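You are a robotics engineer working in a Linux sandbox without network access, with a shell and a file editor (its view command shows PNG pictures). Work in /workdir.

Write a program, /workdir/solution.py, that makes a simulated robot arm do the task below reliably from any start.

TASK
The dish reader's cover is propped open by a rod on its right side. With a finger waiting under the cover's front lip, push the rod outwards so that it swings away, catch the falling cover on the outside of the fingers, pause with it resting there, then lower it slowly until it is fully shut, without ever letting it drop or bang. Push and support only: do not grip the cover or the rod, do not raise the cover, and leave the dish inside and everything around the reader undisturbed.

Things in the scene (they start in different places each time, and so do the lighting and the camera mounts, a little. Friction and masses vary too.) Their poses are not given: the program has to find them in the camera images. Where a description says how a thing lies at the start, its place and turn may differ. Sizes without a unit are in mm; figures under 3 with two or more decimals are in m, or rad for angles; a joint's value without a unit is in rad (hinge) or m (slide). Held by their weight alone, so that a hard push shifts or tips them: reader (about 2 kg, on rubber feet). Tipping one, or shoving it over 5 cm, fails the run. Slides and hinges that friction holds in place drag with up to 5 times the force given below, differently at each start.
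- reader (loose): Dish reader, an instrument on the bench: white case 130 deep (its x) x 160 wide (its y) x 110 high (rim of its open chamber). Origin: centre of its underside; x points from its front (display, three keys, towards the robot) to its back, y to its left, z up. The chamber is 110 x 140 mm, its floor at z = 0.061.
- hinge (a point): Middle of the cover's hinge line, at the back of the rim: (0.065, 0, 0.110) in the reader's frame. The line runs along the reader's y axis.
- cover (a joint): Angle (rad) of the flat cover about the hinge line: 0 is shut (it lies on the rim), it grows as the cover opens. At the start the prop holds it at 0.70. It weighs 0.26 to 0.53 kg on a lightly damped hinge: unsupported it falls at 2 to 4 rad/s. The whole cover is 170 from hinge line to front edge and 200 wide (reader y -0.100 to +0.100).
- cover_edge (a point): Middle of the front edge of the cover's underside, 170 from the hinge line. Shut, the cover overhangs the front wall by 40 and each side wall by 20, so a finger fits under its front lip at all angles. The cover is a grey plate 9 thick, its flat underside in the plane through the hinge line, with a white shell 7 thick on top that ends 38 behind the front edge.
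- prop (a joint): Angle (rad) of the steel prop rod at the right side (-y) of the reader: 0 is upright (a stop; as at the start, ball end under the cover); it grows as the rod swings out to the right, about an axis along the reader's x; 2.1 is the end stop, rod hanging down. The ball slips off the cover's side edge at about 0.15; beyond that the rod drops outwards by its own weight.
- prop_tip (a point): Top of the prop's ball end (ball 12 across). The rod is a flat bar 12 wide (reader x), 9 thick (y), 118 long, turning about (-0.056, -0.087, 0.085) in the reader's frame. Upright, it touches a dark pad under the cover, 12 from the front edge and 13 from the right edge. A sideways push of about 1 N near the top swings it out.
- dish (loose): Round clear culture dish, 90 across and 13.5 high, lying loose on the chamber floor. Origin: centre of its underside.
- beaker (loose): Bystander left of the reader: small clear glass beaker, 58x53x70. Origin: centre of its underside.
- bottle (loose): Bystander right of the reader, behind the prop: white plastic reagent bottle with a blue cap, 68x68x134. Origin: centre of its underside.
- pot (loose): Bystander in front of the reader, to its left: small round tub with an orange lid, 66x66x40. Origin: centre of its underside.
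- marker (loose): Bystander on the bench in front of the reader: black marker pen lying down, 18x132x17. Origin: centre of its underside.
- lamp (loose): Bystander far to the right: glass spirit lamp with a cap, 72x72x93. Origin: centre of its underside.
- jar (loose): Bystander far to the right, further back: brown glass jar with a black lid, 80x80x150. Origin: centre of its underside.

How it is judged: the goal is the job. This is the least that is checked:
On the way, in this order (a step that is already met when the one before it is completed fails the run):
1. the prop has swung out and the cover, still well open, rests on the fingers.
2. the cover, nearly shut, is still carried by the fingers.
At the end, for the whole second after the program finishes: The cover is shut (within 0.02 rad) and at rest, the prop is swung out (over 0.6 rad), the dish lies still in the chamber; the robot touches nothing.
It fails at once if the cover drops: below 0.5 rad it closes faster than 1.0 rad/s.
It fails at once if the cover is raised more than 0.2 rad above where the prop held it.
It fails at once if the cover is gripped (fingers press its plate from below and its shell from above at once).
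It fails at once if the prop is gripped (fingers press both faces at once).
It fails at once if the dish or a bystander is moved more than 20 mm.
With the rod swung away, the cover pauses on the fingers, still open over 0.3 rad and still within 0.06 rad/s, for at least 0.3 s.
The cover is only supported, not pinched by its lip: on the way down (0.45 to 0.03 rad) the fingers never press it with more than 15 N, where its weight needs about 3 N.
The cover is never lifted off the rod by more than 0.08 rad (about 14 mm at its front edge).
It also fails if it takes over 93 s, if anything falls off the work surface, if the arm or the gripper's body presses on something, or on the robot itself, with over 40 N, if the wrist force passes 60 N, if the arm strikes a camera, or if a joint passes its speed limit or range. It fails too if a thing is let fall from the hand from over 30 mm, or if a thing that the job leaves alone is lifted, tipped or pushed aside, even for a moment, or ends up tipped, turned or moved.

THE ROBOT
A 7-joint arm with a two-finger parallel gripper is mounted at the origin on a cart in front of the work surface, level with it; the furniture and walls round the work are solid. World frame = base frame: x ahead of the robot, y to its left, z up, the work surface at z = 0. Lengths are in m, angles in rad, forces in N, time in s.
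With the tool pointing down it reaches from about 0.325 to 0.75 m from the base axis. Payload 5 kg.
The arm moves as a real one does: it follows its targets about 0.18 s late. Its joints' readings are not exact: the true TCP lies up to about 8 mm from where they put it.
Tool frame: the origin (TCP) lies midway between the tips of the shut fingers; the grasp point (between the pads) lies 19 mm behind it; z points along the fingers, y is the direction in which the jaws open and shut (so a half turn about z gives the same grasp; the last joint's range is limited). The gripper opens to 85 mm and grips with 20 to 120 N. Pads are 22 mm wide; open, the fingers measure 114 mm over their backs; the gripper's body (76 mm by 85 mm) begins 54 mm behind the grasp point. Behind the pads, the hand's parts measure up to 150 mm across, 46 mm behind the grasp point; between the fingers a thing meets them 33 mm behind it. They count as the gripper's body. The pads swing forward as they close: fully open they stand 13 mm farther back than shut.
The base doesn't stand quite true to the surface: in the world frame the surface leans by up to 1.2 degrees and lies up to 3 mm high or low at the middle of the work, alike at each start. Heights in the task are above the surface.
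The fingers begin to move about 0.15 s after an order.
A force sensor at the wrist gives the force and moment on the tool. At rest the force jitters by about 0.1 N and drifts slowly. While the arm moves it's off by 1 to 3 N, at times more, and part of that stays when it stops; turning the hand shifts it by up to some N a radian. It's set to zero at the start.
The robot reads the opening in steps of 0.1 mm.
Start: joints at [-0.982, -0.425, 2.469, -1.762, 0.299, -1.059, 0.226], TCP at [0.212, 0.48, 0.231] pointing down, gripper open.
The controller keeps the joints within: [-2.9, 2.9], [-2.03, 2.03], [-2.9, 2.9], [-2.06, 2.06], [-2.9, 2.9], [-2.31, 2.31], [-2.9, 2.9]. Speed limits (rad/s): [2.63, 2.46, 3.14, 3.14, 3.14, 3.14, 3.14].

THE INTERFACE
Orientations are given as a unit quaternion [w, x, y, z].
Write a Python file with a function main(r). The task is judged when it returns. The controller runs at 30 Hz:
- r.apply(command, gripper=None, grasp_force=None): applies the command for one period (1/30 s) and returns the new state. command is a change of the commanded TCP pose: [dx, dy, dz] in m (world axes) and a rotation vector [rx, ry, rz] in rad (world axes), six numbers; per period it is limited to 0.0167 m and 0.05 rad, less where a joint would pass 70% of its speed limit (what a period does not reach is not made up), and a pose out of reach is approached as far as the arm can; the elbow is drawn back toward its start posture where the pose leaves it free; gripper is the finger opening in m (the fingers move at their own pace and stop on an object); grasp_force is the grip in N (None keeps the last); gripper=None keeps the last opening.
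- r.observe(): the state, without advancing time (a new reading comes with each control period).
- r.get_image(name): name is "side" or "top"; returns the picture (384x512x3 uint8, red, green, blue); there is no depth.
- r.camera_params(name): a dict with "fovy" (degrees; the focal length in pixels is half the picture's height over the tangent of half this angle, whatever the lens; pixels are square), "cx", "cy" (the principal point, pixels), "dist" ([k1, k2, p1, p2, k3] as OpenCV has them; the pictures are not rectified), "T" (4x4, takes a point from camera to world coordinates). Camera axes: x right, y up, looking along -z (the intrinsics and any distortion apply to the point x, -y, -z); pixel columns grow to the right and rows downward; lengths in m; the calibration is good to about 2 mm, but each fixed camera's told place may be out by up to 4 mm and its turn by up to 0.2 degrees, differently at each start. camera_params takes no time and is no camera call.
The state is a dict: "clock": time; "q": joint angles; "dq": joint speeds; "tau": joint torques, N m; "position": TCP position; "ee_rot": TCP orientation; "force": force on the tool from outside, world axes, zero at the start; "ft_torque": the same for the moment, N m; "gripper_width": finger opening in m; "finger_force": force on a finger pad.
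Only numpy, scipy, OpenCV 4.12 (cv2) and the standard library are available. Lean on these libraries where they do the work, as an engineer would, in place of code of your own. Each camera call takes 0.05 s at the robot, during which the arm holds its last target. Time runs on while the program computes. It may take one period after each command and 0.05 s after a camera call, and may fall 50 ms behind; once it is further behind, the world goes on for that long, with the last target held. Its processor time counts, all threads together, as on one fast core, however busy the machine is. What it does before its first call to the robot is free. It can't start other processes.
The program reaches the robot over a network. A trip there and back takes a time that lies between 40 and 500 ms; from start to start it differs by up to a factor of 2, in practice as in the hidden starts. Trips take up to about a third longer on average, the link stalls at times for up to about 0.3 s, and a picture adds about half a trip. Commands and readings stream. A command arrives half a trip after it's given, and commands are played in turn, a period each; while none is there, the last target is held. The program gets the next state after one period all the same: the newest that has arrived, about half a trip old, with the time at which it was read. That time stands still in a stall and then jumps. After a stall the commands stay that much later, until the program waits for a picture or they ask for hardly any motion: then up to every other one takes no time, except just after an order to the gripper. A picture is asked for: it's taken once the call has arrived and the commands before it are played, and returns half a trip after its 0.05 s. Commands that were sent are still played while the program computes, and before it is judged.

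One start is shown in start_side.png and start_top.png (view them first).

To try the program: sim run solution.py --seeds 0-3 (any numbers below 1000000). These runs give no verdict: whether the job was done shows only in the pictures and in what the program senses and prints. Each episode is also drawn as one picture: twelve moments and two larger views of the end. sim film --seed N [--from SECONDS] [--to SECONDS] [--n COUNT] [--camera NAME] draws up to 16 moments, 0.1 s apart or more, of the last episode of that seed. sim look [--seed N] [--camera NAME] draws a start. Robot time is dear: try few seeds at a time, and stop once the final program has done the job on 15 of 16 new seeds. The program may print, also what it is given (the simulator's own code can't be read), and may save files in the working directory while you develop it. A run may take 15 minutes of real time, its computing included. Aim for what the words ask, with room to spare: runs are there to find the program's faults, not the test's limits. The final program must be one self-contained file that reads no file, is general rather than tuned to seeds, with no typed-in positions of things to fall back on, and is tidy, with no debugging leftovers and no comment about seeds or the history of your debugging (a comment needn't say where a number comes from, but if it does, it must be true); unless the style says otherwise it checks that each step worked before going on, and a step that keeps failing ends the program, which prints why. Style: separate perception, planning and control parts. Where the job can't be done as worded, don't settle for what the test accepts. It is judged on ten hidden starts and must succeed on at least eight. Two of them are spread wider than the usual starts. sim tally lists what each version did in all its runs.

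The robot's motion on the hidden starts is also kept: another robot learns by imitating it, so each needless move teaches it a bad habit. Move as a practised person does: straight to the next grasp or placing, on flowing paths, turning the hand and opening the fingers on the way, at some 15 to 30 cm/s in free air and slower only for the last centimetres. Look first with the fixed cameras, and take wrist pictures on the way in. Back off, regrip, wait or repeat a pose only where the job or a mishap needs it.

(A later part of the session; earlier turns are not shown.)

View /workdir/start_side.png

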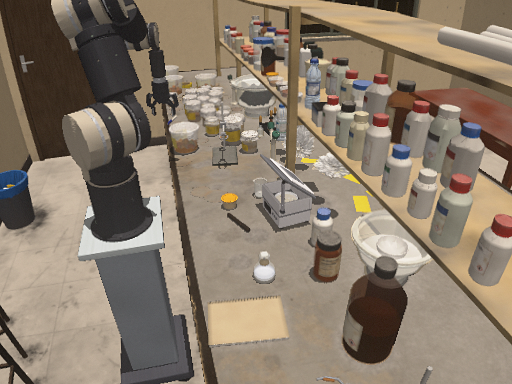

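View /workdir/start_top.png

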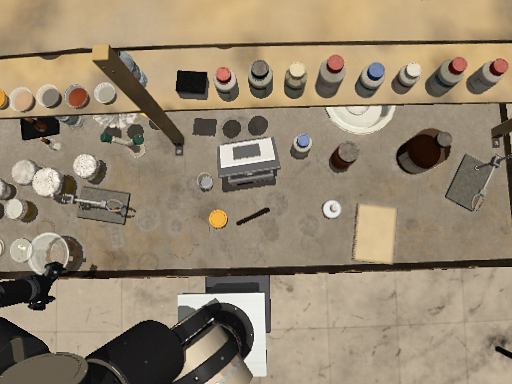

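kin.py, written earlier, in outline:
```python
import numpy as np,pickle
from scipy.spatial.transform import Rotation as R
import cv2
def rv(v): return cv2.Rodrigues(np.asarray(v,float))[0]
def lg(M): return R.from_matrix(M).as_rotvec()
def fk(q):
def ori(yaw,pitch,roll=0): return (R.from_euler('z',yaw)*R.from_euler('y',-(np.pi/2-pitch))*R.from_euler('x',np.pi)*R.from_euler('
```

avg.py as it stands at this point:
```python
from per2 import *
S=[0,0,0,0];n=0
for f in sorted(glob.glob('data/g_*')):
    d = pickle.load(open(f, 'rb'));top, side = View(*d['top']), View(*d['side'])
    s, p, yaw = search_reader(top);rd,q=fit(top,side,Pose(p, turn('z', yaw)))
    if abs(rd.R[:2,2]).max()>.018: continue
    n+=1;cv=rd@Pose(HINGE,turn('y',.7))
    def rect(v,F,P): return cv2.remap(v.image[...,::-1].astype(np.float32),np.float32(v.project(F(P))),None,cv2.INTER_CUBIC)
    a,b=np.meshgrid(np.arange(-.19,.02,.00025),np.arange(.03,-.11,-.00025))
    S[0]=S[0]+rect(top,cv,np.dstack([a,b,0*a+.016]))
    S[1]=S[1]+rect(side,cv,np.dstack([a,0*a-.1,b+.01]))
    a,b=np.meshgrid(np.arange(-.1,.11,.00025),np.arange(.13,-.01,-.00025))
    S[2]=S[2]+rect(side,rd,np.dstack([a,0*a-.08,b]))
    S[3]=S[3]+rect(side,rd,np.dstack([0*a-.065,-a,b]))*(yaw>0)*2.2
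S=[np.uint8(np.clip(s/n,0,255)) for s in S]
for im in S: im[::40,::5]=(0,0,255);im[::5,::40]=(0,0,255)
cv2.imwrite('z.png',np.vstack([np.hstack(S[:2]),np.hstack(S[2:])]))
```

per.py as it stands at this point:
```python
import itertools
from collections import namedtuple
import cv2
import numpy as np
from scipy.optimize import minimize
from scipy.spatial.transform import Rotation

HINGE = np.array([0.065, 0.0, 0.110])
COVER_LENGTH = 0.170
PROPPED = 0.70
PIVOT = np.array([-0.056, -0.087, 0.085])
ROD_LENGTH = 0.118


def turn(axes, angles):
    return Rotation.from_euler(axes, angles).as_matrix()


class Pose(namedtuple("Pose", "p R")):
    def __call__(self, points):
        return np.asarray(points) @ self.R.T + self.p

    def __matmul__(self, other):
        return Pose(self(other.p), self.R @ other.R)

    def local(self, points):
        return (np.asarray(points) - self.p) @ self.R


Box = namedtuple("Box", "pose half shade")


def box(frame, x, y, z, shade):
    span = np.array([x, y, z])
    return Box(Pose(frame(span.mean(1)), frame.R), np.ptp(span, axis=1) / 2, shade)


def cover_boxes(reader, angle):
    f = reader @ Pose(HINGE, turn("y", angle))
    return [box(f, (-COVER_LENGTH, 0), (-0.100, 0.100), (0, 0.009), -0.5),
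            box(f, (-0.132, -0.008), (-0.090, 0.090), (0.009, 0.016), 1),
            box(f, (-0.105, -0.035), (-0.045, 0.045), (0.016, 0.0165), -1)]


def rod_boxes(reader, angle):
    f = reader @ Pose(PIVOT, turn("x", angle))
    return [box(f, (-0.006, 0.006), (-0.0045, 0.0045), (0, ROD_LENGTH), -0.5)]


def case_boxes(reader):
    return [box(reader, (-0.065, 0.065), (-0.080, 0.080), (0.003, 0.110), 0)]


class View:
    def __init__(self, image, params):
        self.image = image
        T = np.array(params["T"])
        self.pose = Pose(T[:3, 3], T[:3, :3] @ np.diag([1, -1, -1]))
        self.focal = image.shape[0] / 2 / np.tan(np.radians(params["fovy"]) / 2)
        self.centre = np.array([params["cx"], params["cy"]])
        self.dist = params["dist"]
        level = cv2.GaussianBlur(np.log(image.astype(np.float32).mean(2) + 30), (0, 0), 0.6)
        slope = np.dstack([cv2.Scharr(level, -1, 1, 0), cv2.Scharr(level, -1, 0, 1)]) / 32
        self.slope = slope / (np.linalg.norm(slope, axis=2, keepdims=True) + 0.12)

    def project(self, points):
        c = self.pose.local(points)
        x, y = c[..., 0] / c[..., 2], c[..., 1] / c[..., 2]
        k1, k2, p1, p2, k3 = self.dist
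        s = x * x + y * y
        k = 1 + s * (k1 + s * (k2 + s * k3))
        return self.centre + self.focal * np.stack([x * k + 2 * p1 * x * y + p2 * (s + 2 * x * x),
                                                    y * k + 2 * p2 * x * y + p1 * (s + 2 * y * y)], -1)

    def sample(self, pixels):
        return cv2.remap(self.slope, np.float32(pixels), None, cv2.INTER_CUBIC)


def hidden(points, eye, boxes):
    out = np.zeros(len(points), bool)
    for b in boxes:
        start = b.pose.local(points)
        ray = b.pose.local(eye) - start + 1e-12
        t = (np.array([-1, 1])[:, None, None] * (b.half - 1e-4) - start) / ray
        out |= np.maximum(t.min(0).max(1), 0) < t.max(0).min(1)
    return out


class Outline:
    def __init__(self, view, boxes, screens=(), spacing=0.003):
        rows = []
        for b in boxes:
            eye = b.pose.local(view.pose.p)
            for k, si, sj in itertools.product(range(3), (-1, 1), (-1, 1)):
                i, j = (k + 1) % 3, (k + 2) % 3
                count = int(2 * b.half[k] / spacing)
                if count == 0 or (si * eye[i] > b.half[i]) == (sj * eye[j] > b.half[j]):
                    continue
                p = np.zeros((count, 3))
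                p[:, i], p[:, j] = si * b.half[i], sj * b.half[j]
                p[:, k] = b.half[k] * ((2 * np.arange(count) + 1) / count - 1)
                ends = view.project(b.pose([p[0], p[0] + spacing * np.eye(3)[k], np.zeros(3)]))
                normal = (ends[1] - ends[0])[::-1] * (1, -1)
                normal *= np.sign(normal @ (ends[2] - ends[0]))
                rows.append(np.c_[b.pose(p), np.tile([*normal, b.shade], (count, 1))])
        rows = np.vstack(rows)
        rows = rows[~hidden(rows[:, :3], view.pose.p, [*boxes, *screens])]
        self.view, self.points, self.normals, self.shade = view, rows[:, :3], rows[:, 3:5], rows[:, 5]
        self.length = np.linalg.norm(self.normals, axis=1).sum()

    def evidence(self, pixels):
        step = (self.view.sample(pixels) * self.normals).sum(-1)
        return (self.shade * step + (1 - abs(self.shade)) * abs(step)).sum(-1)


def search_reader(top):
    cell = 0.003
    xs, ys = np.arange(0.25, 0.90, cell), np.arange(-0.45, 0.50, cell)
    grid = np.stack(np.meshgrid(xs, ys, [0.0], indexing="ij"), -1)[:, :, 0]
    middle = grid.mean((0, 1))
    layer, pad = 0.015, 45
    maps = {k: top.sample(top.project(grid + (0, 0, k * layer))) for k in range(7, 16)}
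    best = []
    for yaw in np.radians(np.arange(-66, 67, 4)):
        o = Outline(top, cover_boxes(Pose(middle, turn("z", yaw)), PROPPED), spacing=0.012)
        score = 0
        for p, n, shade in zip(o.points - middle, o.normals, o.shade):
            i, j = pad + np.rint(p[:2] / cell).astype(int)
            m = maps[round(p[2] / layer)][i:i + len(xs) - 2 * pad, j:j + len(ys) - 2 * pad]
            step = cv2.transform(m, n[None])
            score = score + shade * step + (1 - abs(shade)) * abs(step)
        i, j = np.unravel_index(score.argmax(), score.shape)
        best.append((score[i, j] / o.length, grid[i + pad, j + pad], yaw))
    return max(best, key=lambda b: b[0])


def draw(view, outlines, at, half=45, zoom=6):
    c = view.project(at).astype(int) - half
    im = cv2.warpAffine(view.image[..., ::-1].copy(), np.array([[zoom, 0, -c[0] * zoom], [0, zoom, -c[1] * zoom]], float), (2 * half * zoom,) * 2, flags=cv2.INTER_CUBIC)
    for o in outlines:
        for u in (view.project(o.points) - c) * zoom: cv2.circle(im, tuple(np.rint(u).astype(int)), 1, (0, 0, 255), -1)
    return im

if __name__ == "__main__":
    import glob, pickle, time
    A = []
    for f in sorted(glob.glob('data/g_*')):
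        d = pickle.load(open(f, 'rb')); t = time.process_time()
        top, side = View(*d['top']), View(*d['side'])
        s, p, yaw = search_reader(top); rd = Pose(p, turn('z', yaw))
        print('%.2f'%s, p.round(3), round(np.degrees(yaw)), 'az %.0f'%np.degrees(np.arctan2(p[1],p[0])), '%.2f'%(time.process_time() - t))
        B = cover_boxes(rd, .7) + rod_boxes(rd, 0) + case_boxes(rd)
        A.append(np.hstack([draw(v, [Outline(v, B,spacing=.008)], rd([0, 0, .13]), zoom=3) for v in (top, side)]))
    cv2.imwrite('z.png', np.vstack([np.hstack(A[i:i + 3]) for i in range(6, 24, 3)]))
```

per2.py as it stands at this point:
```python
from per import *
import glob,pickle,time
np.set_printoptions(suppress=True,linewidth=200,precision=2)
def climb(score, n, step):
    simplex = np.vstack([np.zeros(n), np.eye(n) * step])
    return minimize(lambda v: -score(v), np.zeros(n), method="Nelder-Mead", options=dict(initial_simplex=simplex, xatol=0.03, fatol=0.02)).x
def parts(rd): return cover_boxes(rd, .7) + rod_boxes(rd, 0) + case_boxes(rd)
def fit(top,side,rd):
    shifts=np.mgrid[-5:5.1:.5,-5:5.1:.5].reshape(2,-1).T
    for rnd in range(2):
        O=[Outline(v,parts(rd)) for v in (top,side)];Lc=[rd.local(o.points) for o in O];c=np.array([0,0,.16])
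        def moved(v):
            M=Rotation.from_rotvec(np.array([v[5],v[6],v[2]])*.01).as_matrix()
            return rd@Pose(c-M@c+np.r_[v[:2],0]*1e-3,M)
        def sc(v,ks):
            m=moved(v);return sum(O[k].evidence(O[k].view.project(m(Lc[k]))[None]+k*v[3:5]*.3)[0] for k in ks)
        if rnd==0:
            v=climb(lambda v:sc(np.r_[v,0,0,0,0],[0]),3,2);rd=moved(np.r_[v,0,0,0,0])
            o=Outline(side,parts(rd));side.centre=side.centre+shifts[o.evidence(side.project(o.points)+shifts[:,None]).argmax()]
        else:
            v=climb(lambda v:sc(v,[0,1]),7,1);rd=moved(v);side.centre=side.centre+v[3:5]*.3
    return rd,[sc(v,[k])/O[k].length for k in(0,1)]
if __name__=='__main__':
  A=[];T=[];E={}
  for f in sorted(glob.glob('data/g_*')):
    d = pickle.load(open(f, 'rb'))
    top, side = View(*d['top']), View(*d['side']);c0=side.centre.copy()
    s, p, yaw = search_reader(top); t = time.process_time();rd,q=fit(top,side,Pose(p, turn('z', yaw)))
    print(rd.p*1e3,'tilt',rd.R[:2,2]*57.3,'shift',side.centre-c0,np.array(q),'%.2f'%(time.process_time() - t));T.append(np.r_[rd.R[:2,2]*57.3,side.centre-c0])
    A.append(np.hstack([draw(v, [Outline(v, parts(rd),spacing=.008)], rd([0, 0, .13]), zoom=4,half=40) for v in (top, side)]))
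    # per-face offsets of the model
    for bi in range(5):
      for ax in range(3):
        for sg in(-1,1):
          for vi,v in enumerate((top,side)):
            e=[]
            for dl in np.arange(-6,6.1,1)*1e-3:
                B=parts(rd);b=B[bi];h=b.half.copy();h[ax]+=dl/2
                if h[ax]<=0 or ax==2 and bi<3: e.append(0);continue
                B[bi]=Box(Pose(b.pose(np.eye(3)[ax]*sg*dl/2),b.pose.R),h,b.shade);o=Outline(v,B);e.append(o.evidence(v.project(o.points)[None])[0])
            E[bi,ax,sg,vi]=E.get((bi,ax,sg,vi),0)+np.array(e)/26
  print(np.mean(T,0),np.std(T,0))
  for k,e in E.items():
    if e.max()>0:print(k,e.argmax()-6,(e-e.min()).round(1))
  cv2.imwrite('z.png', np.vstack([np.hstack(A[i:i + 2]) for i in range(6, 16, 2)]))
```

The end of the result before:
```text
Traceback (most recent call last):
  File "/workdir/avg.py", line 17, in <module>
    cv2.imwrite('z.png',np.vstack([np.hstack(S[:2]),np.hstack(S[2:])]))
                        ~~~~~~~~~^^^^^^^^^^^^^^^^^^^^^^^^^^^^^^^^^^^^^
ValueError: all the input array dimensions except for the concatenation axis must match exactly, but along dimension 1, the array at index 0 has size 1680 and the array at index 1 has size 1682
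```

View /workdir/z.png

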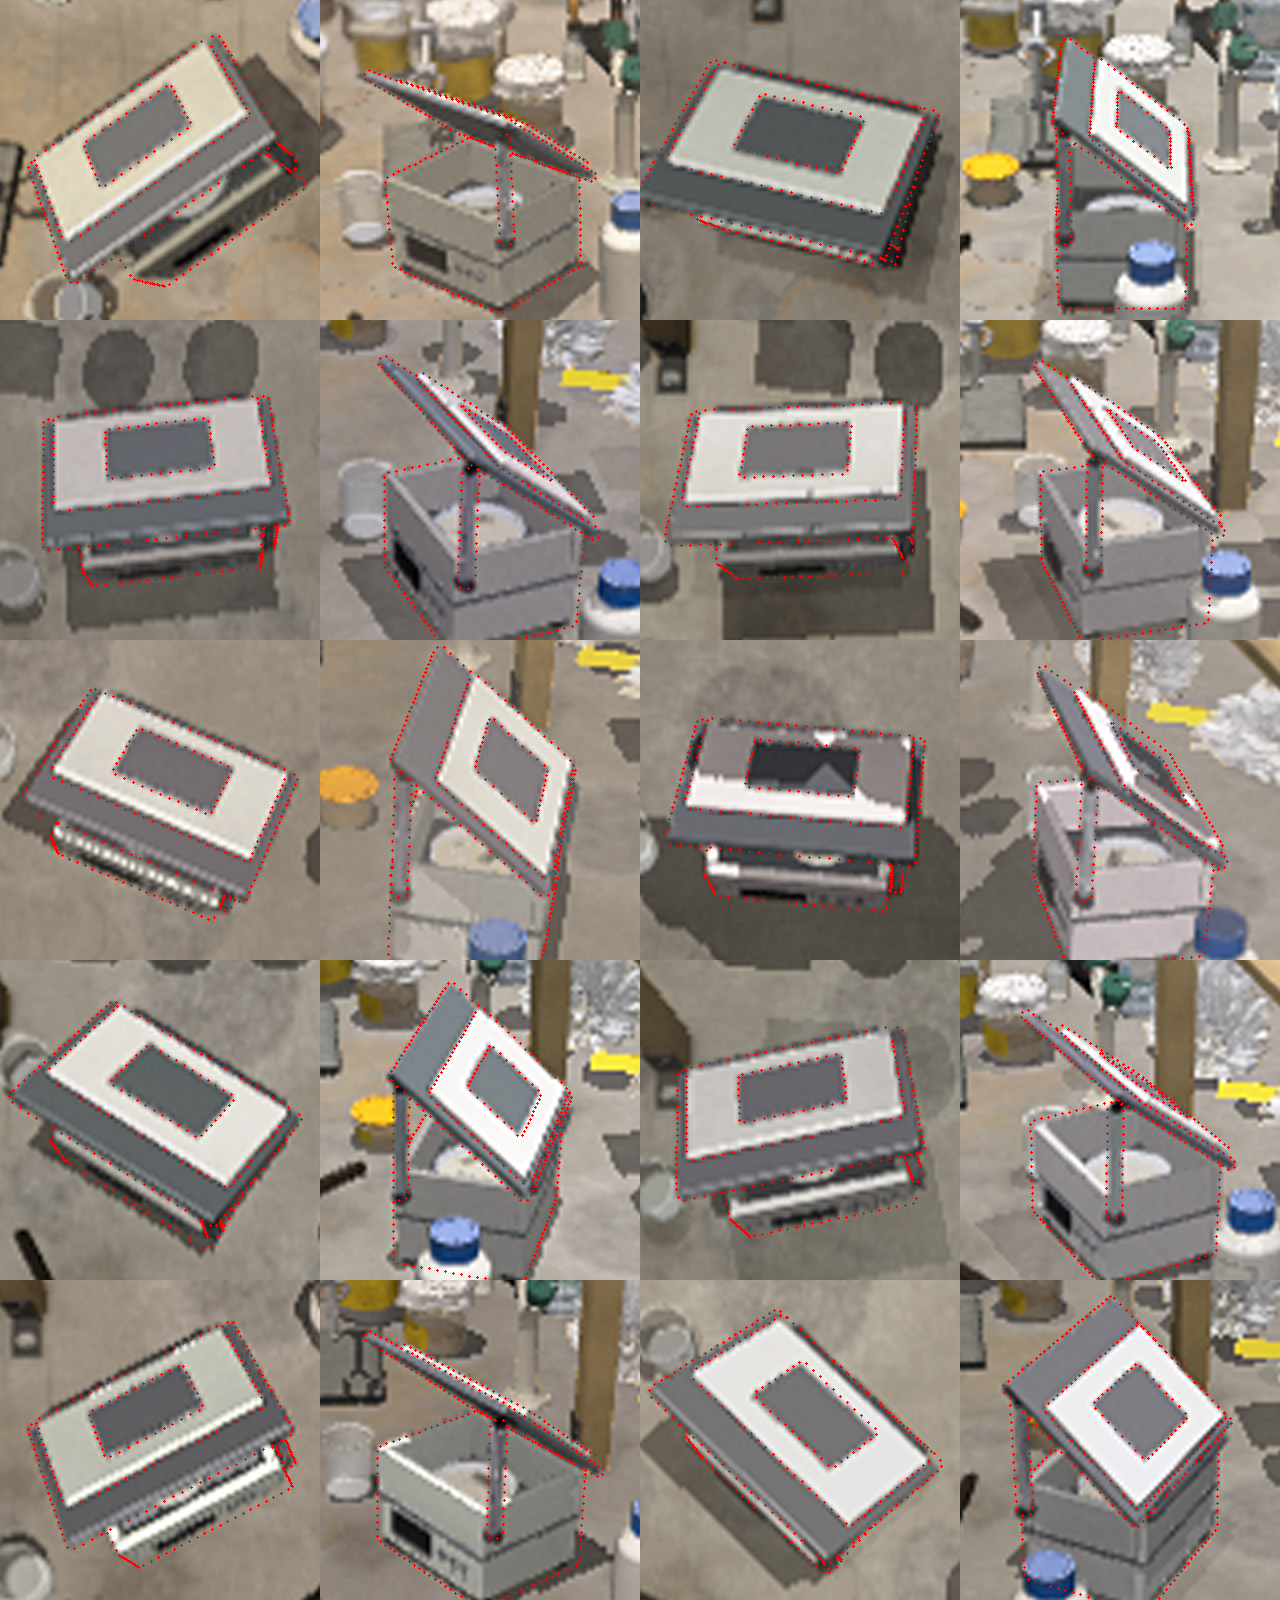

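```bash
cd /workdir; sed -i 's/^S=\[np.uint8(np.clip(s\/n,0,255)) /S=[np.uint8(np.clip(s\/n,0,255))[:560,:840] /' avg.py; python3 avg.py
```

View /workdir/z.png

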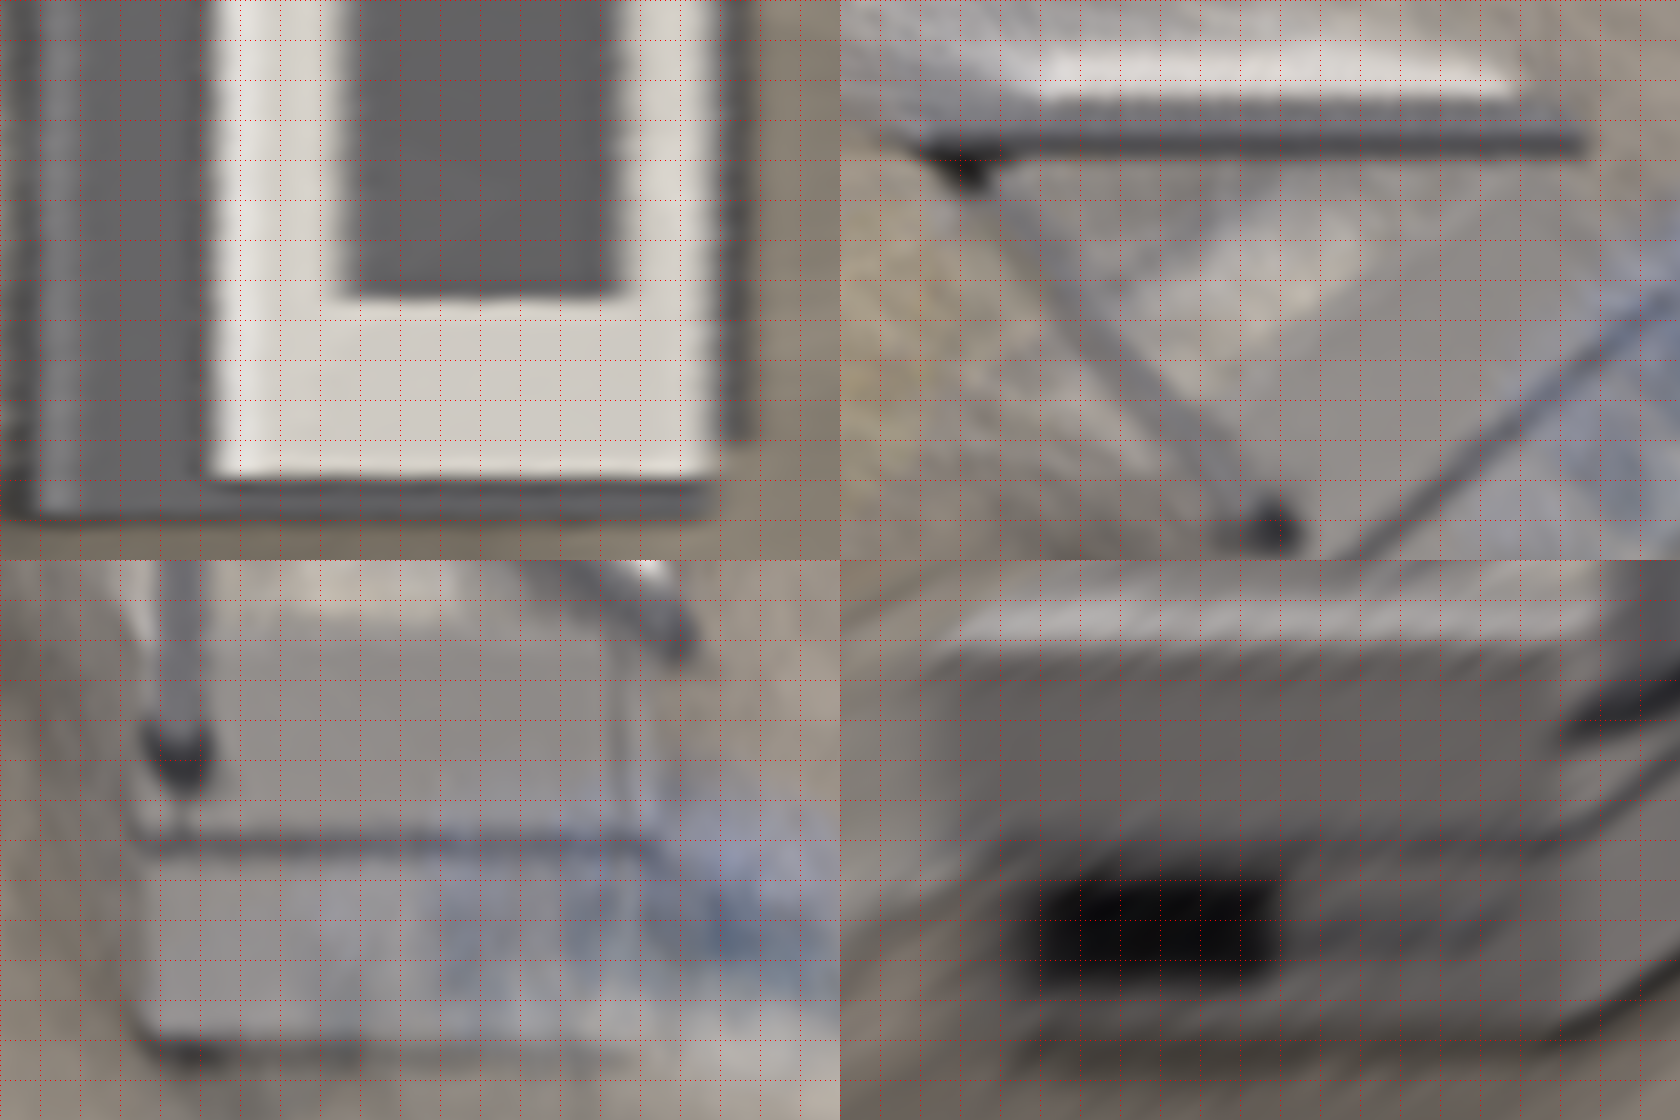

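```bash
cd /workdir; cat > solution.py <<'E'
"""Shut the dish reader's cover: push its prop away, catch it on the fingers and lower it.

The shut hand is held almost level, one finger above the other, and comes at the cover's right
front corner. The side of the pads pushes the rod and the back of the upper finger carries the
cover. Lengths are in m, angles in rad.
"""
import itertools
from collections import namedtuple

import cv2
import numpy as np
from scipy.interpolate import BPoly, CubicHermiteSpline
from scipy.optimize import minimize
from scipy.spatial.transform import Rotation

RATE = 30


class StepFailed(Exception):
    """A step did not work, so the job cannot go on."""


# ---------------------------------------------------------------------------------- geometry

HINGE = np.array([0.065, 0.0, 0.110])
COVER_LENGTH = 0.170
PROPPED = 0.70
PIVOT = np.array([-0.056, -0.087, 0.085])
ROD_HALF = np.array([0.006, 0.0045])
ROD_LENGTH = 0.118
ROD_STOP = 2.1
PAD_HALF = np.array([0.011, 0.0075])    # both pads together, along the tool's x and y
BACK_HALF = np.array([0.007, 0.014])    # the same for the fingers' backs
BACK_SPAN = (-0.040, -0.008)            # where the backs lie along the tool's z


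class Pose(namedtuple("Pose", "p R")):
    """A frame: calling it takes points out of it, local() takes them into it."""

    def __call__(self, points):
        return np.asarray(points) @ self.R.T + self.p

    def __matmul__(self, other):
        return Pose(self(other.p), self.R @ other.R)

    def local(self, points):
        return (np.asarray(points) - self.p) @ self.R


def turn(axes, angles):
    return Rotation.from_euler(axes, angles).as_matrix()


def yaw_of(R):
    return np.arctan2(R[1, 0], R[0, 0])


def cover_frame(angle):
    return Pose(HINGE, turn("y", angle))


# -------------------------------------------------------------------------------- perception

# Things are modelled as boxes. shade is 1 for a box that is brighter than what surrounds it,
# -1 for a darker one, and nearer to 0 the less that is known.
Box = namedtuple("Box", "pose half shade")


def box(frame, x, y, z, shade):
    span = np.array([x, y, z])
    return Box(Pose(frame(span.mean(1)), frame.R), np.ptp(span, axis=1) / 2, shade)


def cover_boxes(reader, angle):
    """Plate, shell and label; rounded edges make the first two look a little shorter."""
    frame = reader @ cover_frame(angle)
    return [box(frame, (-0.169, -0.001), (-0.100, 0.100), (0, 0.009), -0.5),
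            box(frame, (-0.130, -0.014), (-0.089, 0.089), (0.009, 0.016), 1),
            box(frame, (-0.107, -0.037), (-0.045, 0.045), (0.016, 0.0165), -1)]


def rod_boxes(reader, angle):
    """Bar and ball."""
    frame = reader @ Pose(PIVOT, turn("x", angle))
    x, y = np.outer(ROD_HALF, (-1, 1))
    return [box(frame, x, y, (0, ROD_LENGTH - 0.006), -0.5),
            box(frame, x, y, (ROD_LENGTH - 0.006, ROD_LENGTH + 0.005), -1)]


def case_boxes(reader):
    """Case and display."""
    return [box(reader, (-0.064, 0.064), (-0.079, 0.079), (0.008, 0.110), 0),
            box(reader, (-0.066, -0.064), (-0.010, 0.055), (0.023, 0.051), -1)]


def propped_boxes(reader):
    return cover_boxes(reader, PROPPED) + rod_boxes(reader, 0) + case_boxes(reader)


def hand_boxes(tool):
    """The shut gripper: pads and palm, then each finger's back, knuckle and outer link."""
    boxes = [box(tool, *np.outer(PAD_HALF, (-1, 1)), (-0.038, 0), 0.5),
             box(tool, (-0.0175, 0.0175), (-0.019, 0.019), (-0.110, -0.050), -1),
             box(tool, (-0.015, 0.015), (-0.038, 0.038), (-0.125, -0.098), -1)]
    for half_turn in (0, np.pi):
        finger = tool @ Pose(np.zeros(3), turn("z", half_turn))
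        link = finger @ Pose(np.array([0, 0.0255, -0.051]), turn("x", 0.68))
        boxes += [box(finger, (-BACK_HALF[0], BACK_HALF[0]), (PAD_HALF[1], BACK_HALF[1]), BACK_SPAN, -1),
                  box(finger, (-0.0135, 0.0135), (0, 0.022), (-0.055, -0.042), -1),
                  box(link, (-0.0135, 0.0135), (-0.006, 0.006), (-0.055, 0.004), -1)]
    return boxes


class View:
    """A camera with its latest picture, kept as a field of brightness slopes."""

    def __init__(self, params):
        T = np.array(params["T"])
        self.pose = Pose(T[:3, 3], T[:3, :3] @ np.diag([1, -1, -1]))
        self.fovy, self.dist = np.radians(params["fovy"]), params["dist"]
        self.centre = np.array([params["cx"], params["cy"]])
        self.focal = self.slope = None

    def show(self, image):
        self.focal = image.shape[0] / 2 / np.tan(self.fovy / 2)
        level = cv2.GaussianBlur(np.log(image.astype(np.float32).mean(2) + 30), (0, 0), 0.6)
        slope = np.dstack([cv2.Scharr(level, -1, 1, 0), cv2.Scharr(level, -1, 0, 1)]) / 32
        self.slope = slope / (np.linalg.norm(slope, axis=2, keepdims=True) + 0.12)

    def project(self, points):
        """Like cv2.projectPoints, without the cost of its Jacobian."""
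        c = self.pose.local(points)
        x, y = c[..., 0] / c[..., 2], c[..., 1] / c[..., 2]
        k1, k2, p1, p2, k3 = self.dist
        s = x * x + y * y
        k = 1 + s * (k1 + s * (k2 + s * k3))
        return self.centre + self.focal * np.stack([x * k + 2 * p1 * x * y + p2 * (s + 2 * x * x),
                                                    y * k + 2 * p2 * x * y + p1 * (s + 2 * y * y)], -1)

    def sample(self, pixels):
        return cv2.remap(self.slope, np.float32(pixels), None, cv2.INTER_CUBIC)


def seen_against(points, shades, eye, boxes):
    """Which points are hidden by a box, or are dark in front of a dark one."""
    lost = np.zeros(len(points), bool)
    for b in boxes:
        start = b.pose.local(points)
        t = (np.array([-1, 1])[:, None, None] * (b.half - 1e-4) - start) / (b.pose.local(eye) - start + 1e-12)
        enter, leave = t.min(0).max(1), t.max(0).min(1)
        lost |= (enter < leave) & ((leave > 0) | (shades + b.shade == -2))
    return lost


def edge_support(step, shade):
    """How well an inward brightness step agrees with the edge of a box of this shade."""
    return shade * step + (1 - abs(shade)) * abs(step)


class Outline:
    """Points along the visible silhouettes of some boxes, with their inward image normals."""

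    def __init__(self, view, boxes, others=(), spacing=0.003):
        rows = []
        for b in boxes:
            eye = b.pose.local(view.pose.p)
            for k, si, sj in itertools.product(range(3), (-1, 1), (-1, 1)):
                i, j = (k + 1) % 3, (k + 2) % 3
                count = int(2 * b.half[k] / spacing)
                if count == 0 or (si * eye[i] > b.half[i]) == (sj * eye[j] > b.half[j]):
                    continue
                p = np.zeros((count, 3))
                p[:, i], p[:, j] = si * b.half[i], sj * b.half[j]
                p[:, k] = b.half[k] * ((2 * np.arange(count) + 1) / count - 1)
                here, ahead, inside = view.project(b.pose([p[0], p[0] + spacing * np.eye(3)[k], np.zeros(3)]))
                normal = (ahead - here)[::-1] * (1, -1)
                normal *= np.sign(normal @ (inside - here))
                rows.append(np.c_[b.pose(p), np.tile([*normal, b.shade], (count, 1))])
        rows = np.vstack(rows)
        rows = rows[~seen_against(rows[:, :3], rows[:, 5], view.pose.p, [*boxes, *others])]
        self.view, self.points, self.normals, self.shades = view, rows[:, :3], rows[:, 3:5], rows[:, 5]
        self.length = np.linalg.norm(self.normals, axis=1).sum()

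    def support(self, points=None, shift=0):
        """Edge support summed along the outline, for each set of moved points or pixel shift."""
        if not len(self.points):
            return np.zeros(1)
        pixels = self.view.project(self.points if points is None else points) + shift
        slopes = self.view.sample(pixels.reshape(-1, len(self.points), 2))
        return edge_support((slopes * self.normals).sum(-1), self.shades).sum(-1)


def match(outlines):
    """Mean edge support: near 0.45 where a model lies on its object, near 0.1 elsewhere."""
    return sum(o.support()[0] for o in outlines) / max(sum(o.length for o in outlines), 1)


def climb(score, steps):
    """The nearest maximum of score, starting from zero."""
    n = len(steps)
    found = minimize(lambda v: -score(v * steps), np.zeros(n), method="Nelder-Mead",
                     options=dict(initial_simplex=np.eye(n + 1, n, -1), xatol=0.03, fatol=0.02))
    return found.x * steps


def lattice(reach, step, dimensions):
    ticks = np.arange(-reach, reach + step / 2, step)
    return np.array(list(itertools.product(ticks, repeat=dimensions)))


def search_reader(top):
    """Rough pose of the reader: the propped cover's outline is tried all over the work area."""
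    cell, layer, rim = 0.004, 0.015, 34
    ground = np.stack(np.meshgrid(np.arange(0.26, 0.90, cell), np.arange(-0.48, 0.48, cell), 0.0,
                                  indexing="ij"), -1)[:, :, 0]
    rows, columns = np.subtract(ground.shape[:2], 2 * rim)
    middle = ground.mean((0, 1))
    layers = {k: top.sample(top.project(ground + (0, 0, k * layer))) for k in range(7, 16)}
    found = []
    for yaw in np.radians(np.arange(-64, 65, 4)):
        outline = Outline(top, cover_boxes(Pose(middle, turn("z", yaw)), PROPPED), spacing=0.014)
        score = 0
        for point, normal, shade in zip(outline.points - middle, outline.normals, outline.shades):
            i, j = rim + np.rint(point[:2] / cell).astype(int)
            slopes = layers[round(point[2] / layer)][i:i + rows, j:j + columns]
            score = score + edge_support(cv2.transform(slopes, normal[None]), np.float32(shade))
        i, j = np.unravel_index(score.argmax(), score.shape)
        found.append((score[i, j] / outline.length, Pose(ground[i + rim, j + rim], turn("z", yaw))))
    return max(found, key=lambda f: f[0])[1]


def nudge(x, y, yaw, roll=0.0, pitch=0.0):
    """A small move of the reader that turns it about the middle of its cover."""
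    middle = cover_frame(PROPPED)([-COVER_LENGTH / 2, 0, 0])
    R = Rotation.from_rotvec([roll, pitch, yaw]).as_matrix()
    return Pose(middle - R @ middle + (x, y, 0), R)


def locate_reader(top, side):
    """The reader's pose, or None. Shifts the side camera's centre to agree with the top one."""
    reader = search_reader(top)
    above = Outline(top, propped_boxes(reader))
    model = reader.local(above.points)
    reader @= nudge(*climb(lambda v: above.support((reader @ nudge(*v))(model))[0], [0.002, 0.002, 0.02]))

    above, beside = (Outline(view, propped_boxes(reader)) for view in (top, side))
    shifts = lattice(5, 0.5, 2)
    shift = shifts[beside.support(shift=shifts[:, None]).argmax()]
    models = reader.local(above.points), reader.local(beside.points)

    def score(v):
        moved = reader @ nudge(*v[:5])
        lean_cost = 4e4 * (v[3] ** 2 + v[4] ** 2)
        return (above.support(moved(models[0])) + beside.support(moved(models[1]), shift + v[5:]))[0] - lean_cost

    best = climb(score, [0.001, 0.001, 0.01, 0.005, 0.005, 0.3, 0.3])
    reader @= nudge(*best[:5])
    side.centre = side.centre + shift + best[5:]
    seen = min(match([Outline(view, propped_boxes(reader))]) for view in (top, side))
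    return reader if seen > 0.22 else None


def locate_hand(views, reader, tool):
    """How far the hand is seen to lie from where its joints put it, or None."""
    outlines = [Outline(view, hand_boxes(tool), cover_boxes(reader, PROPPED), 0.002) for view in views]

    def score(offsets):
        return sum(o.support(o.points + np.reshape(offsets, (-1, 1, 3))) for o in outlines)

    offsets = lattice(0.015, 0.003, 3)
    offset = offsets[score(offsets).argmax()]
    offset = offset + climb(lambda v: score(offset + v)[0], [0.0015] * 3)
    return offset if score(offset)[0] > 0.22 * sum(o.length for o in outlines) else None


def read_angle(views, boxes_at, angles, others):
    """The angle at which a hinged part fits the pictures best."""
    fits = [match([Outline(view, boxes_at(a), others, 0.005) for view in views]) for a in angles]
    return angles[np.argmax(fits)]


# ---------------------------------------------------------------------------------- planning

# The arm's joint axes, and the step from each joint to the next, with all joints at zero.
JOINT_AXES = np.array([[0, 0, 1], [0, 1, 0], [0, 0, 1], [0, -1, 0], [0, 0, 1], [0, -1, 0], [0, 0, 1.0]])
LINKS = np.array([[0, 0, 0.3626], [0, 0.1105, 0], [0, 0, 0.4212], [0, -0.0956, 0],
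                  [0, 0, 0.3402], [0, -0.0692, 0], [0, 0, 0.373]])
JOINT_LIMITS = np.array([2.9, 2.03, 2.9, 2.06, 2.9, 2.31, 2.9])
JOINT_ROOM = 0.04           # least distance from a joint limit that a plan must keep

PITCH_HIGH = 0.07           # the hand points down by this much at the rod ...
PITCH_LOW = 0.21            # ... and by this much once the cover is shut
SLANTS = np.radians(np.arange(15, 71, 2.5))     # hand directions tried, from the reader's x
GAP = 0.003                 # between the waiting finger and the cover
ROD_PUSH = 0.024            # sideways travel with the rod on the pads
SWING_TIME = 4.2
LOWERING_SPEED = 0.30       # of the cover, rad/s
LANDING_SPEED = 0.07

# A path is a TCP position and orientation for each control period.
Path = namedtuple("Path", "p R")


def join(*paths):
    return Path(np.concatenate([path.p for path in paths]), np.concatenate([path.R for path in paths]))


def progress(duration, ramp=0.5):
    """Goes from 0 to 1 in control periods, gaining and losing speed smoothly."""
    t = np.linspace(0, 1, round(duration * RATE) + 2)[1:-1]
    speed = np.sin(np.pi / 2 * np.minimum(np.minimum(t, 1 - t) / ramp, 1)) ** 2
    return np.cumsum(speed) / speed.sum()


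def bezier(controls, s):
    return BPoly(np.array(controls, float)[:, None], [0, 1])(s)


def hand_rotation(heading, pitch):
    """Fingers one above the other, pointing along heading and down by pitch."""
    angles = np.stack(np.broadcast_arrays(heading, pitch + np.pi / 2, -np.pi / 2), -1)
    return turn("ZYZ", angles)


SHAPE = [-0.03, -0.08, 0.17, -0.03, 0.0, 0.3, 0.25, -0.1, -0.5, -0.5, 1.1, -0.4]


def swing(start, goal):
    """One arc from the start, hand pointing down, to goal.

    The wrist is so far behind the TCP that a level hand must come from the right, with the upper
    arm leaning forward. The arc keeps the wrist high and turns the hand early, which tips the
    upper arm over to that side.
    """
    X = SHAPE
    s = progress(SWING_TIME, 0.25)
    bearing = turn("z", np.arctan2(goal.p[1], goal.p[0]))
    points = bezier([start.p, start.p + X[0:3], goal.p + bearing @ X[3:6], goal.p], s)
    axis = goal.R[:, 2]
    tilt = np.cross([0, 0, -1], axis) / np.hypot(*axis[:2]) * np.arccos(-axis[2])
    spin = yaw_of(Rotation.from_rotvec(-tilt).as_matrix() @ goal.R @ start.R.T)
    spin = (spin + 1.5 * np.pi) % (2 * np.pi) - 1.5 * np.pi
    tilts = bezier([np.zeros(3), (X[6], X[7], 0), tilt + bearing @ (X[8], X[9], 0), tilt], s)
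    spins = bezier([0, X[10] * spin, X[11] * spin, spin], s)
    return Path(points, Rotation.from_rotvec(tilts).as_matrix() @ turn("z", spins) @ start.R)


class Plan:
    """The moves at the reader, for a hand that points slant to the left of the reader's x."""

    def __init__(self, reader, slant):
        self.reader, self.slant = reader, slant
        cos, sin = np.cos(slant), np.sin(slant)
        overlap = min(0.020, 0.030 * cos)       # of the pads' right corner past the rod's front
        x = PIVOT[0] - ROD_HALF[0] + overlap - PAD_HALF[0] * sin
        y = PIVOT[1] + ROD_HALF[1] + PAD_HALF[0] * cos + overlap * sin / cos
        below = self.finger_rise(PROPPED, PITCH_HIGH) + GAP
        z = HINGE[2] + (HINGE[0] - x) * np.tan(PROPPED) - below / np.cos(PROPPED)
        self.waiting = np.array([x, y + 0.009, z])
        self.pushed = np.array([x, y - ROD_PUSH, z])
        self.ready = self.waiting - (overlap + 0.022, 0, 0)
        self.last_depth = min(0.020, 0.030 * cos - BACK_HALF[0] * sin)      # of the TCP under the lip

    def finger_rise(self, angle, pitch, depth=1.0):
        """How far the upper finger stands above the TCP, square to the cover, where it is under it."""
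        along = np.linspace(*BACK_SPAN, 33)
        ridge = np.array([(side * BACK_HALF[0], BACK_HALF[1], z) for side in (-1, 1) for z in along]
                         + [(side * PAD_HALF[0], PAD_HALF[1], 0) for side in (-1, 1)])
        ridge = ridge @ hand_rotation(self.slant, pitch).T @ turn("y", angle)
        return ridge[ridge[:, 0] > -depth, 2].max()

    def path(self, points, pitch):
        pitches = np.broadcast_to(pitch, len(points))
        return Path(self.reader(points), self.reader.R @ hand_rotation(self.slant, pitches))

    def ready_pose(self):
        return Pose(self.reader(self.ready), self.reader.R @ hand_rotation(self.slant, PITCH_HIGH))

    def push(self, start):
        """In under the lip, left of the rod, and on round to the right through the rod."""
        start = self.reader.local(start)
        curve = CubicHermiteSpline([0, 0.55, 1], [start, self.waiting - (0.002, 0.002, 0), self.pushed],
                                   [(0.10, 0, 0), (0.02, -0.03, 0), (0, -0.06, 0)])
        return self.path(curve(progress(2.0, 0.3)), PITCH_HIGH)

    def lower(self):
        """Down along the lip's arc, slowly through the landing, until the finger is clear."""
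        start = cover_frame(PROPPED).local(self.pushed)
        first = PROPPED + (start[2] + self.finger_rise(PROPPED, PITCH_HIGH)) / -start[0]
        near, clear = 0.035, -0.035
        fall = 1.5 * (first - near) / LOWERING_SPEED
        times = np.array([0, fall, fall + (near - clear) / LANDING_SPEED])
        timing = CubicHermiteSpline(times, [first, near, clear], [0, -LANDING_SPEED, -LANDING_SPEED])
        angles = timing(np.arange(0, times[-1], 1 / RATE))
        share = np.clip(1 - angles / first, 0, 1)
        pitches = PITCH_HIGH + share * (PITCH_LOW - PITCH_HIGH)
        first_depth = cover_frame(first).local(self.pushed)[0] + COVER_LENGTH
        depths = first_depth + share * (self.last_depth - first_depth)
        sideways = self.pushed[1] + 0.012 * np.minimum(2 * share, 1)
        points = [cover_frame(a)([d - COVER_LENGTH, y, -self.finger_rise(a, p, d)])
                  for a, p, d, y in zip(angles, pitches, depths, sideways)]
        away = points[-1] - (0.050 * np.cos(self.slant / 2), 0.050 * np.sin(self.slant / 2), 0.002)
        leaving = CubicHermiteSpline([0, 0.9], [points[-1], away], [(points[-1] - points[-2]) * RATE, (0, 0, 0)])
        return join(self.path(points, pitches), self.path(leaving(np.arange(1, 28) / RATE), PITCH_LOW))


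def forward(q):
    """TCP positions, orientations and Jacobians for rows of joint angles."""
    p, R = np.zeros((len(q), 3)), np.tile(np.eye(3), (len(q), 1, 1))
    origins, axes = [], []
    for angles, axis, link in zip(q.T, JOINT_AXES, LINKS):
        origins.append(p)
        axes.append(R @ axis)
        R = R @ Rotation.from_rotvec(np.outer(angles, axis)).as_matrix()
        p = p + R @ link
    origins, axes = np.stack(origins, 2), np.stack(axes, 2)
    return p, R * (-1, -1, 1), np.hstack([np.cross(axes, p[..., None] - origins, axis=1), axes])


def predict_joints(start, paths, stride=3, pull=0.1):
    """The joint angles along equally long paths, as the controller will choose them.

    It takes the smallest joint step, and draws the elbow toward the start posture while no joint
    is near a limit.
    """
    points, rotations = np.array([path.p for path in paths]), np.array([path.R for path in paths])
    q, trail = np.tile(start, (len(paths), 1)), []
    for k in range(0, points.shape[1], stride):
        room = (JOINT_LIMITS - abs(q)).min(1, keepdims=True)
        drawn = (start - q) * pull * stride * np.clip(room - 0.15, 0, 0.3)
        for wish in (drawn, 0 * drawn):
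            p, R, J = forward(q)
            error = np.c_[points[:, k] - p, Rotation.from_matrix(rotations[:, k] @ R.mT).as_rotvec()]
            step = J.mT @ np.linalg.solve(J @ J.mT + 1e-5 * np.eye(6), error[..., None] - J @ wish[..., None])
            q = q + wish + step[..., 0]
        trail.append(q)
    return np.stack(trail, 1)
E
cat > opt2.py <<'E'
import solution as S,numpy as np,sys
from solution import *
from scipy.optimize import differential_evolution
np.set_printoptions(suppress=True,linewidth=200,precision=2)
Q0=np.array([-0.98239,-0.42488,2.46955,-1.7627,0.29895,-1.0587,0.2258])
p,M,_=forward(Q0[None]);start=Pose(p[0],M[0]);d=np.radians
def rd(az,r,yr): return Pose(np.array([r*np.cos(d(az)),r*np.sin(d(az)),0]),turn('z',d(az+yr)))
def rest(pl):
    l=pl.lower();i=np.linspace(0,len(l.p)-1,60).astype(int);pu=pl.push(pl.ready_pose().p)
    return join(pu,Path(l.p[i],l.R[i]))
if __name__=='__main__':
  for ph,plo in((0,.14),(.07,.21),(.17,.17),(0,.26)):
    S.PITCH_HIGH,S.PITCH_LOW=ph,plo;print(ph,plo)
    for az,r,yr in((0,.5,0),(0,.5,-30),(-8,.57,-33),(-18,.56,-8),(19,.52,15),(10,.52,-24),(0,.65,-10),(-18,.65,-20)):
        P=[Plan(rd(az,r,yr),s) for s in SLANTS[::2]];Q=predict_joints(Q0,[join(swing(start,pl.ready_pose()),rest(pl)) for pl in P])
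        m=(JOINT_LIMITS-abs(Q)).min(2);print(az,r,yr,m[:,:43].min(1),m[:,42:].min(1))
E
python3 -c "
from kin import *;import solution as S
print(abs(ori(.3,.1,np.pi/2)-S.hand_rotation(.3,.1)).max(),S.hand_rotation(.3,.1))"; python3 opt2.py
```

```text
1.6653345369377348e-16 [[ 0.296 -0.095  0.951]
 [-0.955 -0.03   0.294]
 [ 0.    -0.995 -0.1  ]]
0 0.14
0 0.5 0 [-5.4  -5.4  -1.08 -0.91 -0.77 -0.66 -0.55 -0.44 -0.33 -0.25 -0.18 -0.13] [-5.82 -4.84 -0.61 -0.43 -0.16 -0.03  0.07  0.16  0.17  0.15  0.14  0.13]
0 0.5 -30 [ -0.94  -1.08 -46.1   -1.28  -1.23 -39.11 -63.52 -26.41 -39.81 -12.21  -1.06  -0.81] [ -1.01  -1.11 -45.81  -1.46  -1.46 -40.64 -62.43 -26.57 -39.45 -11.75  -0.56  -0.31]
-8 0.57 -33 [ -0.95  -0.96  -0.95  -1.8   -5.34  -3.42 -96.68  -1.41 -84.93  -5.13 -25.01 -56.04] [  -0.7    -0.89   -0.99   -0.97   -1.4    -3.13  -96.57   -1.45  -82.03   -5.07  -21.85 -177.79]
-18 0.56 -8 [-120.72  -13.7   -51.59   -9.8   -25.52   -0.96   -0.82   -0.71   -0.6    -0.5    -0.4    -0.31] [-120.69  -12.7   -50.72   -9.04  -25.12   -0.4    -0.12   -0.01    0.12    0.2     0.16    0.14]
19 0.52 15 [-0.65 -0.51 -0.37 -0.26 -0.2  -0.14 -0.1  -0.06 -0.02  0.01  0.04  0.06] [-0.2   0.02  0.16  0.21  0.18  0.17  0.19  0.22  0.28  0.36  0.41  0.49]
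10 0.52 -24 [  -1.26   -0.95  -14.66 -100.73   -9.19  -29.16  -36.06  -26.87   -3.16   -0.8    -0.66   -0.51] [  -1.13   -0.46  -13.06 -100.38   -8.39  -27.71  -19.49  -26.77   -2.49   -0.42   -0.15   -0.01]
0 0.65 -10 [-1.45 -1.45 -1.49 -1.54 -1.13 -0.84 -0.7  -0.5  -0.38 -0.28 -0.21 -0.15] [-1.55 -1.58 -1.62 -1.68 -0.65 -0.38 -0.22  0.04  0.2   0.19  0.15  0.19]
-18 0.65 -20 [ -2.55  -1.52  -2.47 -40.04  -1.35  -1.1   -1.53  -1.19  -0.84  -0.68  -0.56  -0.45] [ -2.92  -1.45  -2.32 -38.13  -1.51  -0.77  -1.67  -0.54  -0.28   0.06   0.13   0.2 ]
0.07 0.21
0 0.5 0 [-81.12  -1.05  -1.13  -0.85  -0.73  -0.62  -0.51  -0.41  -0.31  -0.23  -0.17  -0.12] [-95.88  -0.47  -0.32  -0.31  -0.17  -0.06   0.04   0.14   0.19   0.16   0.15   0.13]
0 0.5 -30 [ -1.03  -3.21  -1.85  -1.18  -3.27 -14.62 -55.43 -73.88 -21.15  -1.05  -0.93  -0.77] [ -1.16  -3.47  -2.22  -1.39  -3.78 -14.71 -55.34 -72.8  -20.41  -0.66  -0.46  -0.28]
-8 0.57 -33 [ -0.95  -0.99  -1.07  -1.48 -13.17 -27.71 -46.2   -2.96  -1.67 -63.18  -1.6   -0.82] [ -0.82  -1.    -1.11  -1.11 -12.29 -26.78 -44.61  -2.34  -1.69 -71.18  -1.73  -0.19]
-18 0.56 -8 [-59.09  -7.28 -40.74 -11.81  -1.15  -0.89  -0.77  -0.66  -0.56  -0.46  -0.37  -0.29] [-57.98  -7.47 -39.45  -8.66  -0.64  -0.44  -0.13  -0.02   0.09   0.17   0.18   0.15]
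19 0.52 15 [-0.6  -0.47 -0.33 -0.25 -0.18 -0.13 -0.09 -0.05 -0.01  0.02  0.04  0.06] [-0.17  0.01  0.14  0.18  0.23  0.16  0.17  0.2   0.25  0.31  0.39  0.46]
10 0.52 -24 [ -1.51  -1.28 -30.03 -53.93  -7.81 -34.7   -1.86 -23.5  -24.94  -0.75  -0.61  -0.48] [ -1.22  -1.28 -28.11 -48.38  -6.74 -28.83  -1.69 -24.64 -26.13  -0.38  -0.16  -0.04]
0 0.65 -10 [-1.38 -1.37 -1.41 -1.4  -1.04 -0.76 -0.71 -0.45 -0.35 -0.26 -0.2  -0.14] [-1.5  -1.51 -1.56 -1.56 -0.69 -0.37 -0.24  0.1   0.17  0.23  0.17  0.16]
-18 0.65 -20 [ -1.   -41.69  -1.42  -1.36  -1.37  -1.48  -1.43  -1.07  -0.77  -0.63  -0.52  -0.42] [ -1.08 -33.16  -1.52  -1.49  -1.51  -1.62  -1.58  -0.67  -0.3   -0.24   0.1    0.17]
0.17 0.17
0 0.5 0 [-62.9   -2.7   -0.91  -0.78  -0.67  -0.56  -0.46  -0.37  -0.28  -0.21  -0.15  -0.1 ] [-56.54  -2.44  -0.38  -0.3   -0.19  -0.09   0.01   0.1    0.19   0.14   0.09   0.06]
0 0.5 -30 [  -1.27   -1.26 -110.47   -1.56  -21.63   -9.32  -55.11   -1.66   -1.16   -2.41   -0.84   -0.7 ] [  -1.45   -1.9  -109.87   -2.16  -20.52   -8.22  -54.73   -1.82   -1.38   -1.19   -0.42   -0.29]
-8 0.57 -33 [  -0.98   -1.05   -1.23  -44.63  -91.3    -1.23  -28.13 -135.41   -1.32   -1.44   -0.92   -0.74] [  -0.89   -1.08   -1.23  -44.13  -82.75   -0.7   -28.33 -131.61   -0.78   -1.61   -0.58   -0.23]
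-18 0.56 -8 [-43.59 -41.14 -11.65  -1.39 -46.16  -0.81  -0.7   -0.61  -0.51  -0.41  -0.33  -0.25] [-43.78 -58.65 -11.83  -0.75 -45.48  -0.2   -0.14  -0.04   0.07   0.17   0.16   0.1 ]
19 0.52 15 [-0.53 -0.4  -0.31 -0.23 -0.17 -0.12 -0.08 -0.04 -0.    0.03  0.05  0.07] [-0.15 -0.01  0.11  0.2   0.16  0.17  0.18  0.21  0.25  0.31  0.36  0.42]
10 0.52 -24 [  -1.87   -1.    -20.46  -20.87  -70.99  -15.67 -117.97   -1.46   -1.03   -0.68   -0.55   -0.42] [  -1.48   -0.64  -20.55  -20.25  -68.84  -14.06 -168.57   -1.02   -1.37   -0.32   -0.17   -0.05]
0 0.65 -10 [-1.24 -1.22 -1.15 -1.08 -0.9  -0.67 -1.24 -0.4  -0.31 -0.23 -0.17 -0.12] [-1.47 -1.49 -0.85 -0.8  -0.63 -0.36 -0.32  0.1   0.2   0.21  0.15  0.18]
-18 0.65 -20 [-14.33  -1.39 -10.8   -1.28  -1.26  -1.13  -1.1   -0.88  -0.69  -0.57  -0.46  -0.37] [-14.06  -1.56  -9.67  -1.5   -1.51  -0.86  -0.78  -0.55  -0.3    0.08   0.13   0.2 ]
0 0.26
0 0.5 0 [-5.4  -5.4  -1.08 -0.91 -0.77 -0.66 -0.55 -0.44 -0.33 -0.25 -0.18 -0.13] [-5.82 -4.97 -0.61 -0.43 -0.16 -0.03  0.05  0.1   0.16  0.2   0.18  0.17]
0 0.5 -30 [ -0.94  -1.08 -46.1   -1.28  -1.23 -39.11 -63.52 -26.41 -39.81 -12.21  -1.06  -0.81] [ -1.1   -1.26 -45.77  -1.34  -1.32 -40.64 -62.43 -26.44 -39.45 -11.75  -0.61  -0.37]
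-8 0.57 -33 [ -0.95  -0.96  -0.95  -1.8   -5.34  -3.42 -96.68  -1.41 -84.93  -5.13 -25.01 -56.04] [  -0.79   -0.99   -1.12   -1.12   -1.46   -3.13  -96.63   -1.52  -82.05   -5.11  -21.75 -177.79]
-18 0.56 -8 [-120.72  -13.7   -51.59   -9.8   -25.52   -0.96   -0.82   -0.71   -0.6    -0.5    -0.4    -0.31] [-120.67  -12.76  -50.75   -9.06  -25.12   -0.42   -0.14   -0.03    0.06    0.14    0.21    0.19]
19 0.52 15 [-0.65 -0.51 -0.37 -0.26 -0.2  -0.14 -0.1  -0.06 -0.02  0.01  0.04  0.06] [-0.2   0.02  0.11  0.15  0.22  0.13  0.14  0.17  0.22  0.28  0.36  0.44]
10 0.52 -24 [  -1.26   -0.95  -14.66 -100.73   -9.19  -29.16  -36.06  -26.87   -3.16   -0.8    -0.66   -0.51] [  -1.29   -0.53  -13.06 -100.38   -8.32  -27.49  -19.52  -26.74   -2.49   -0.46   -0.21   -0.07]
0 0.65 -10 [-1.45 -1.45 -1.49 -1.54 -1.13 -0.84 -0.7  -0.5  -0.38 -0.28 -0.21 -0.15] [-1.55 -1.57 -1.62 -1.68 -0.65 -0.38 -0.22 -0.01  0.13  0.22  0.21  0.13]
-18 0.65 -20 [ -2.55  -1.52  -2.47 -40.04  -1.35  -1.1   -1.53  -1.19  -0.84  -0.68  -0.56  -0.45] [ -2.79  -1.45  -2.31 -38.18  -1.49  -0.77  -1.67  -0.55  -0.29   0.     0.05   0.14]
```

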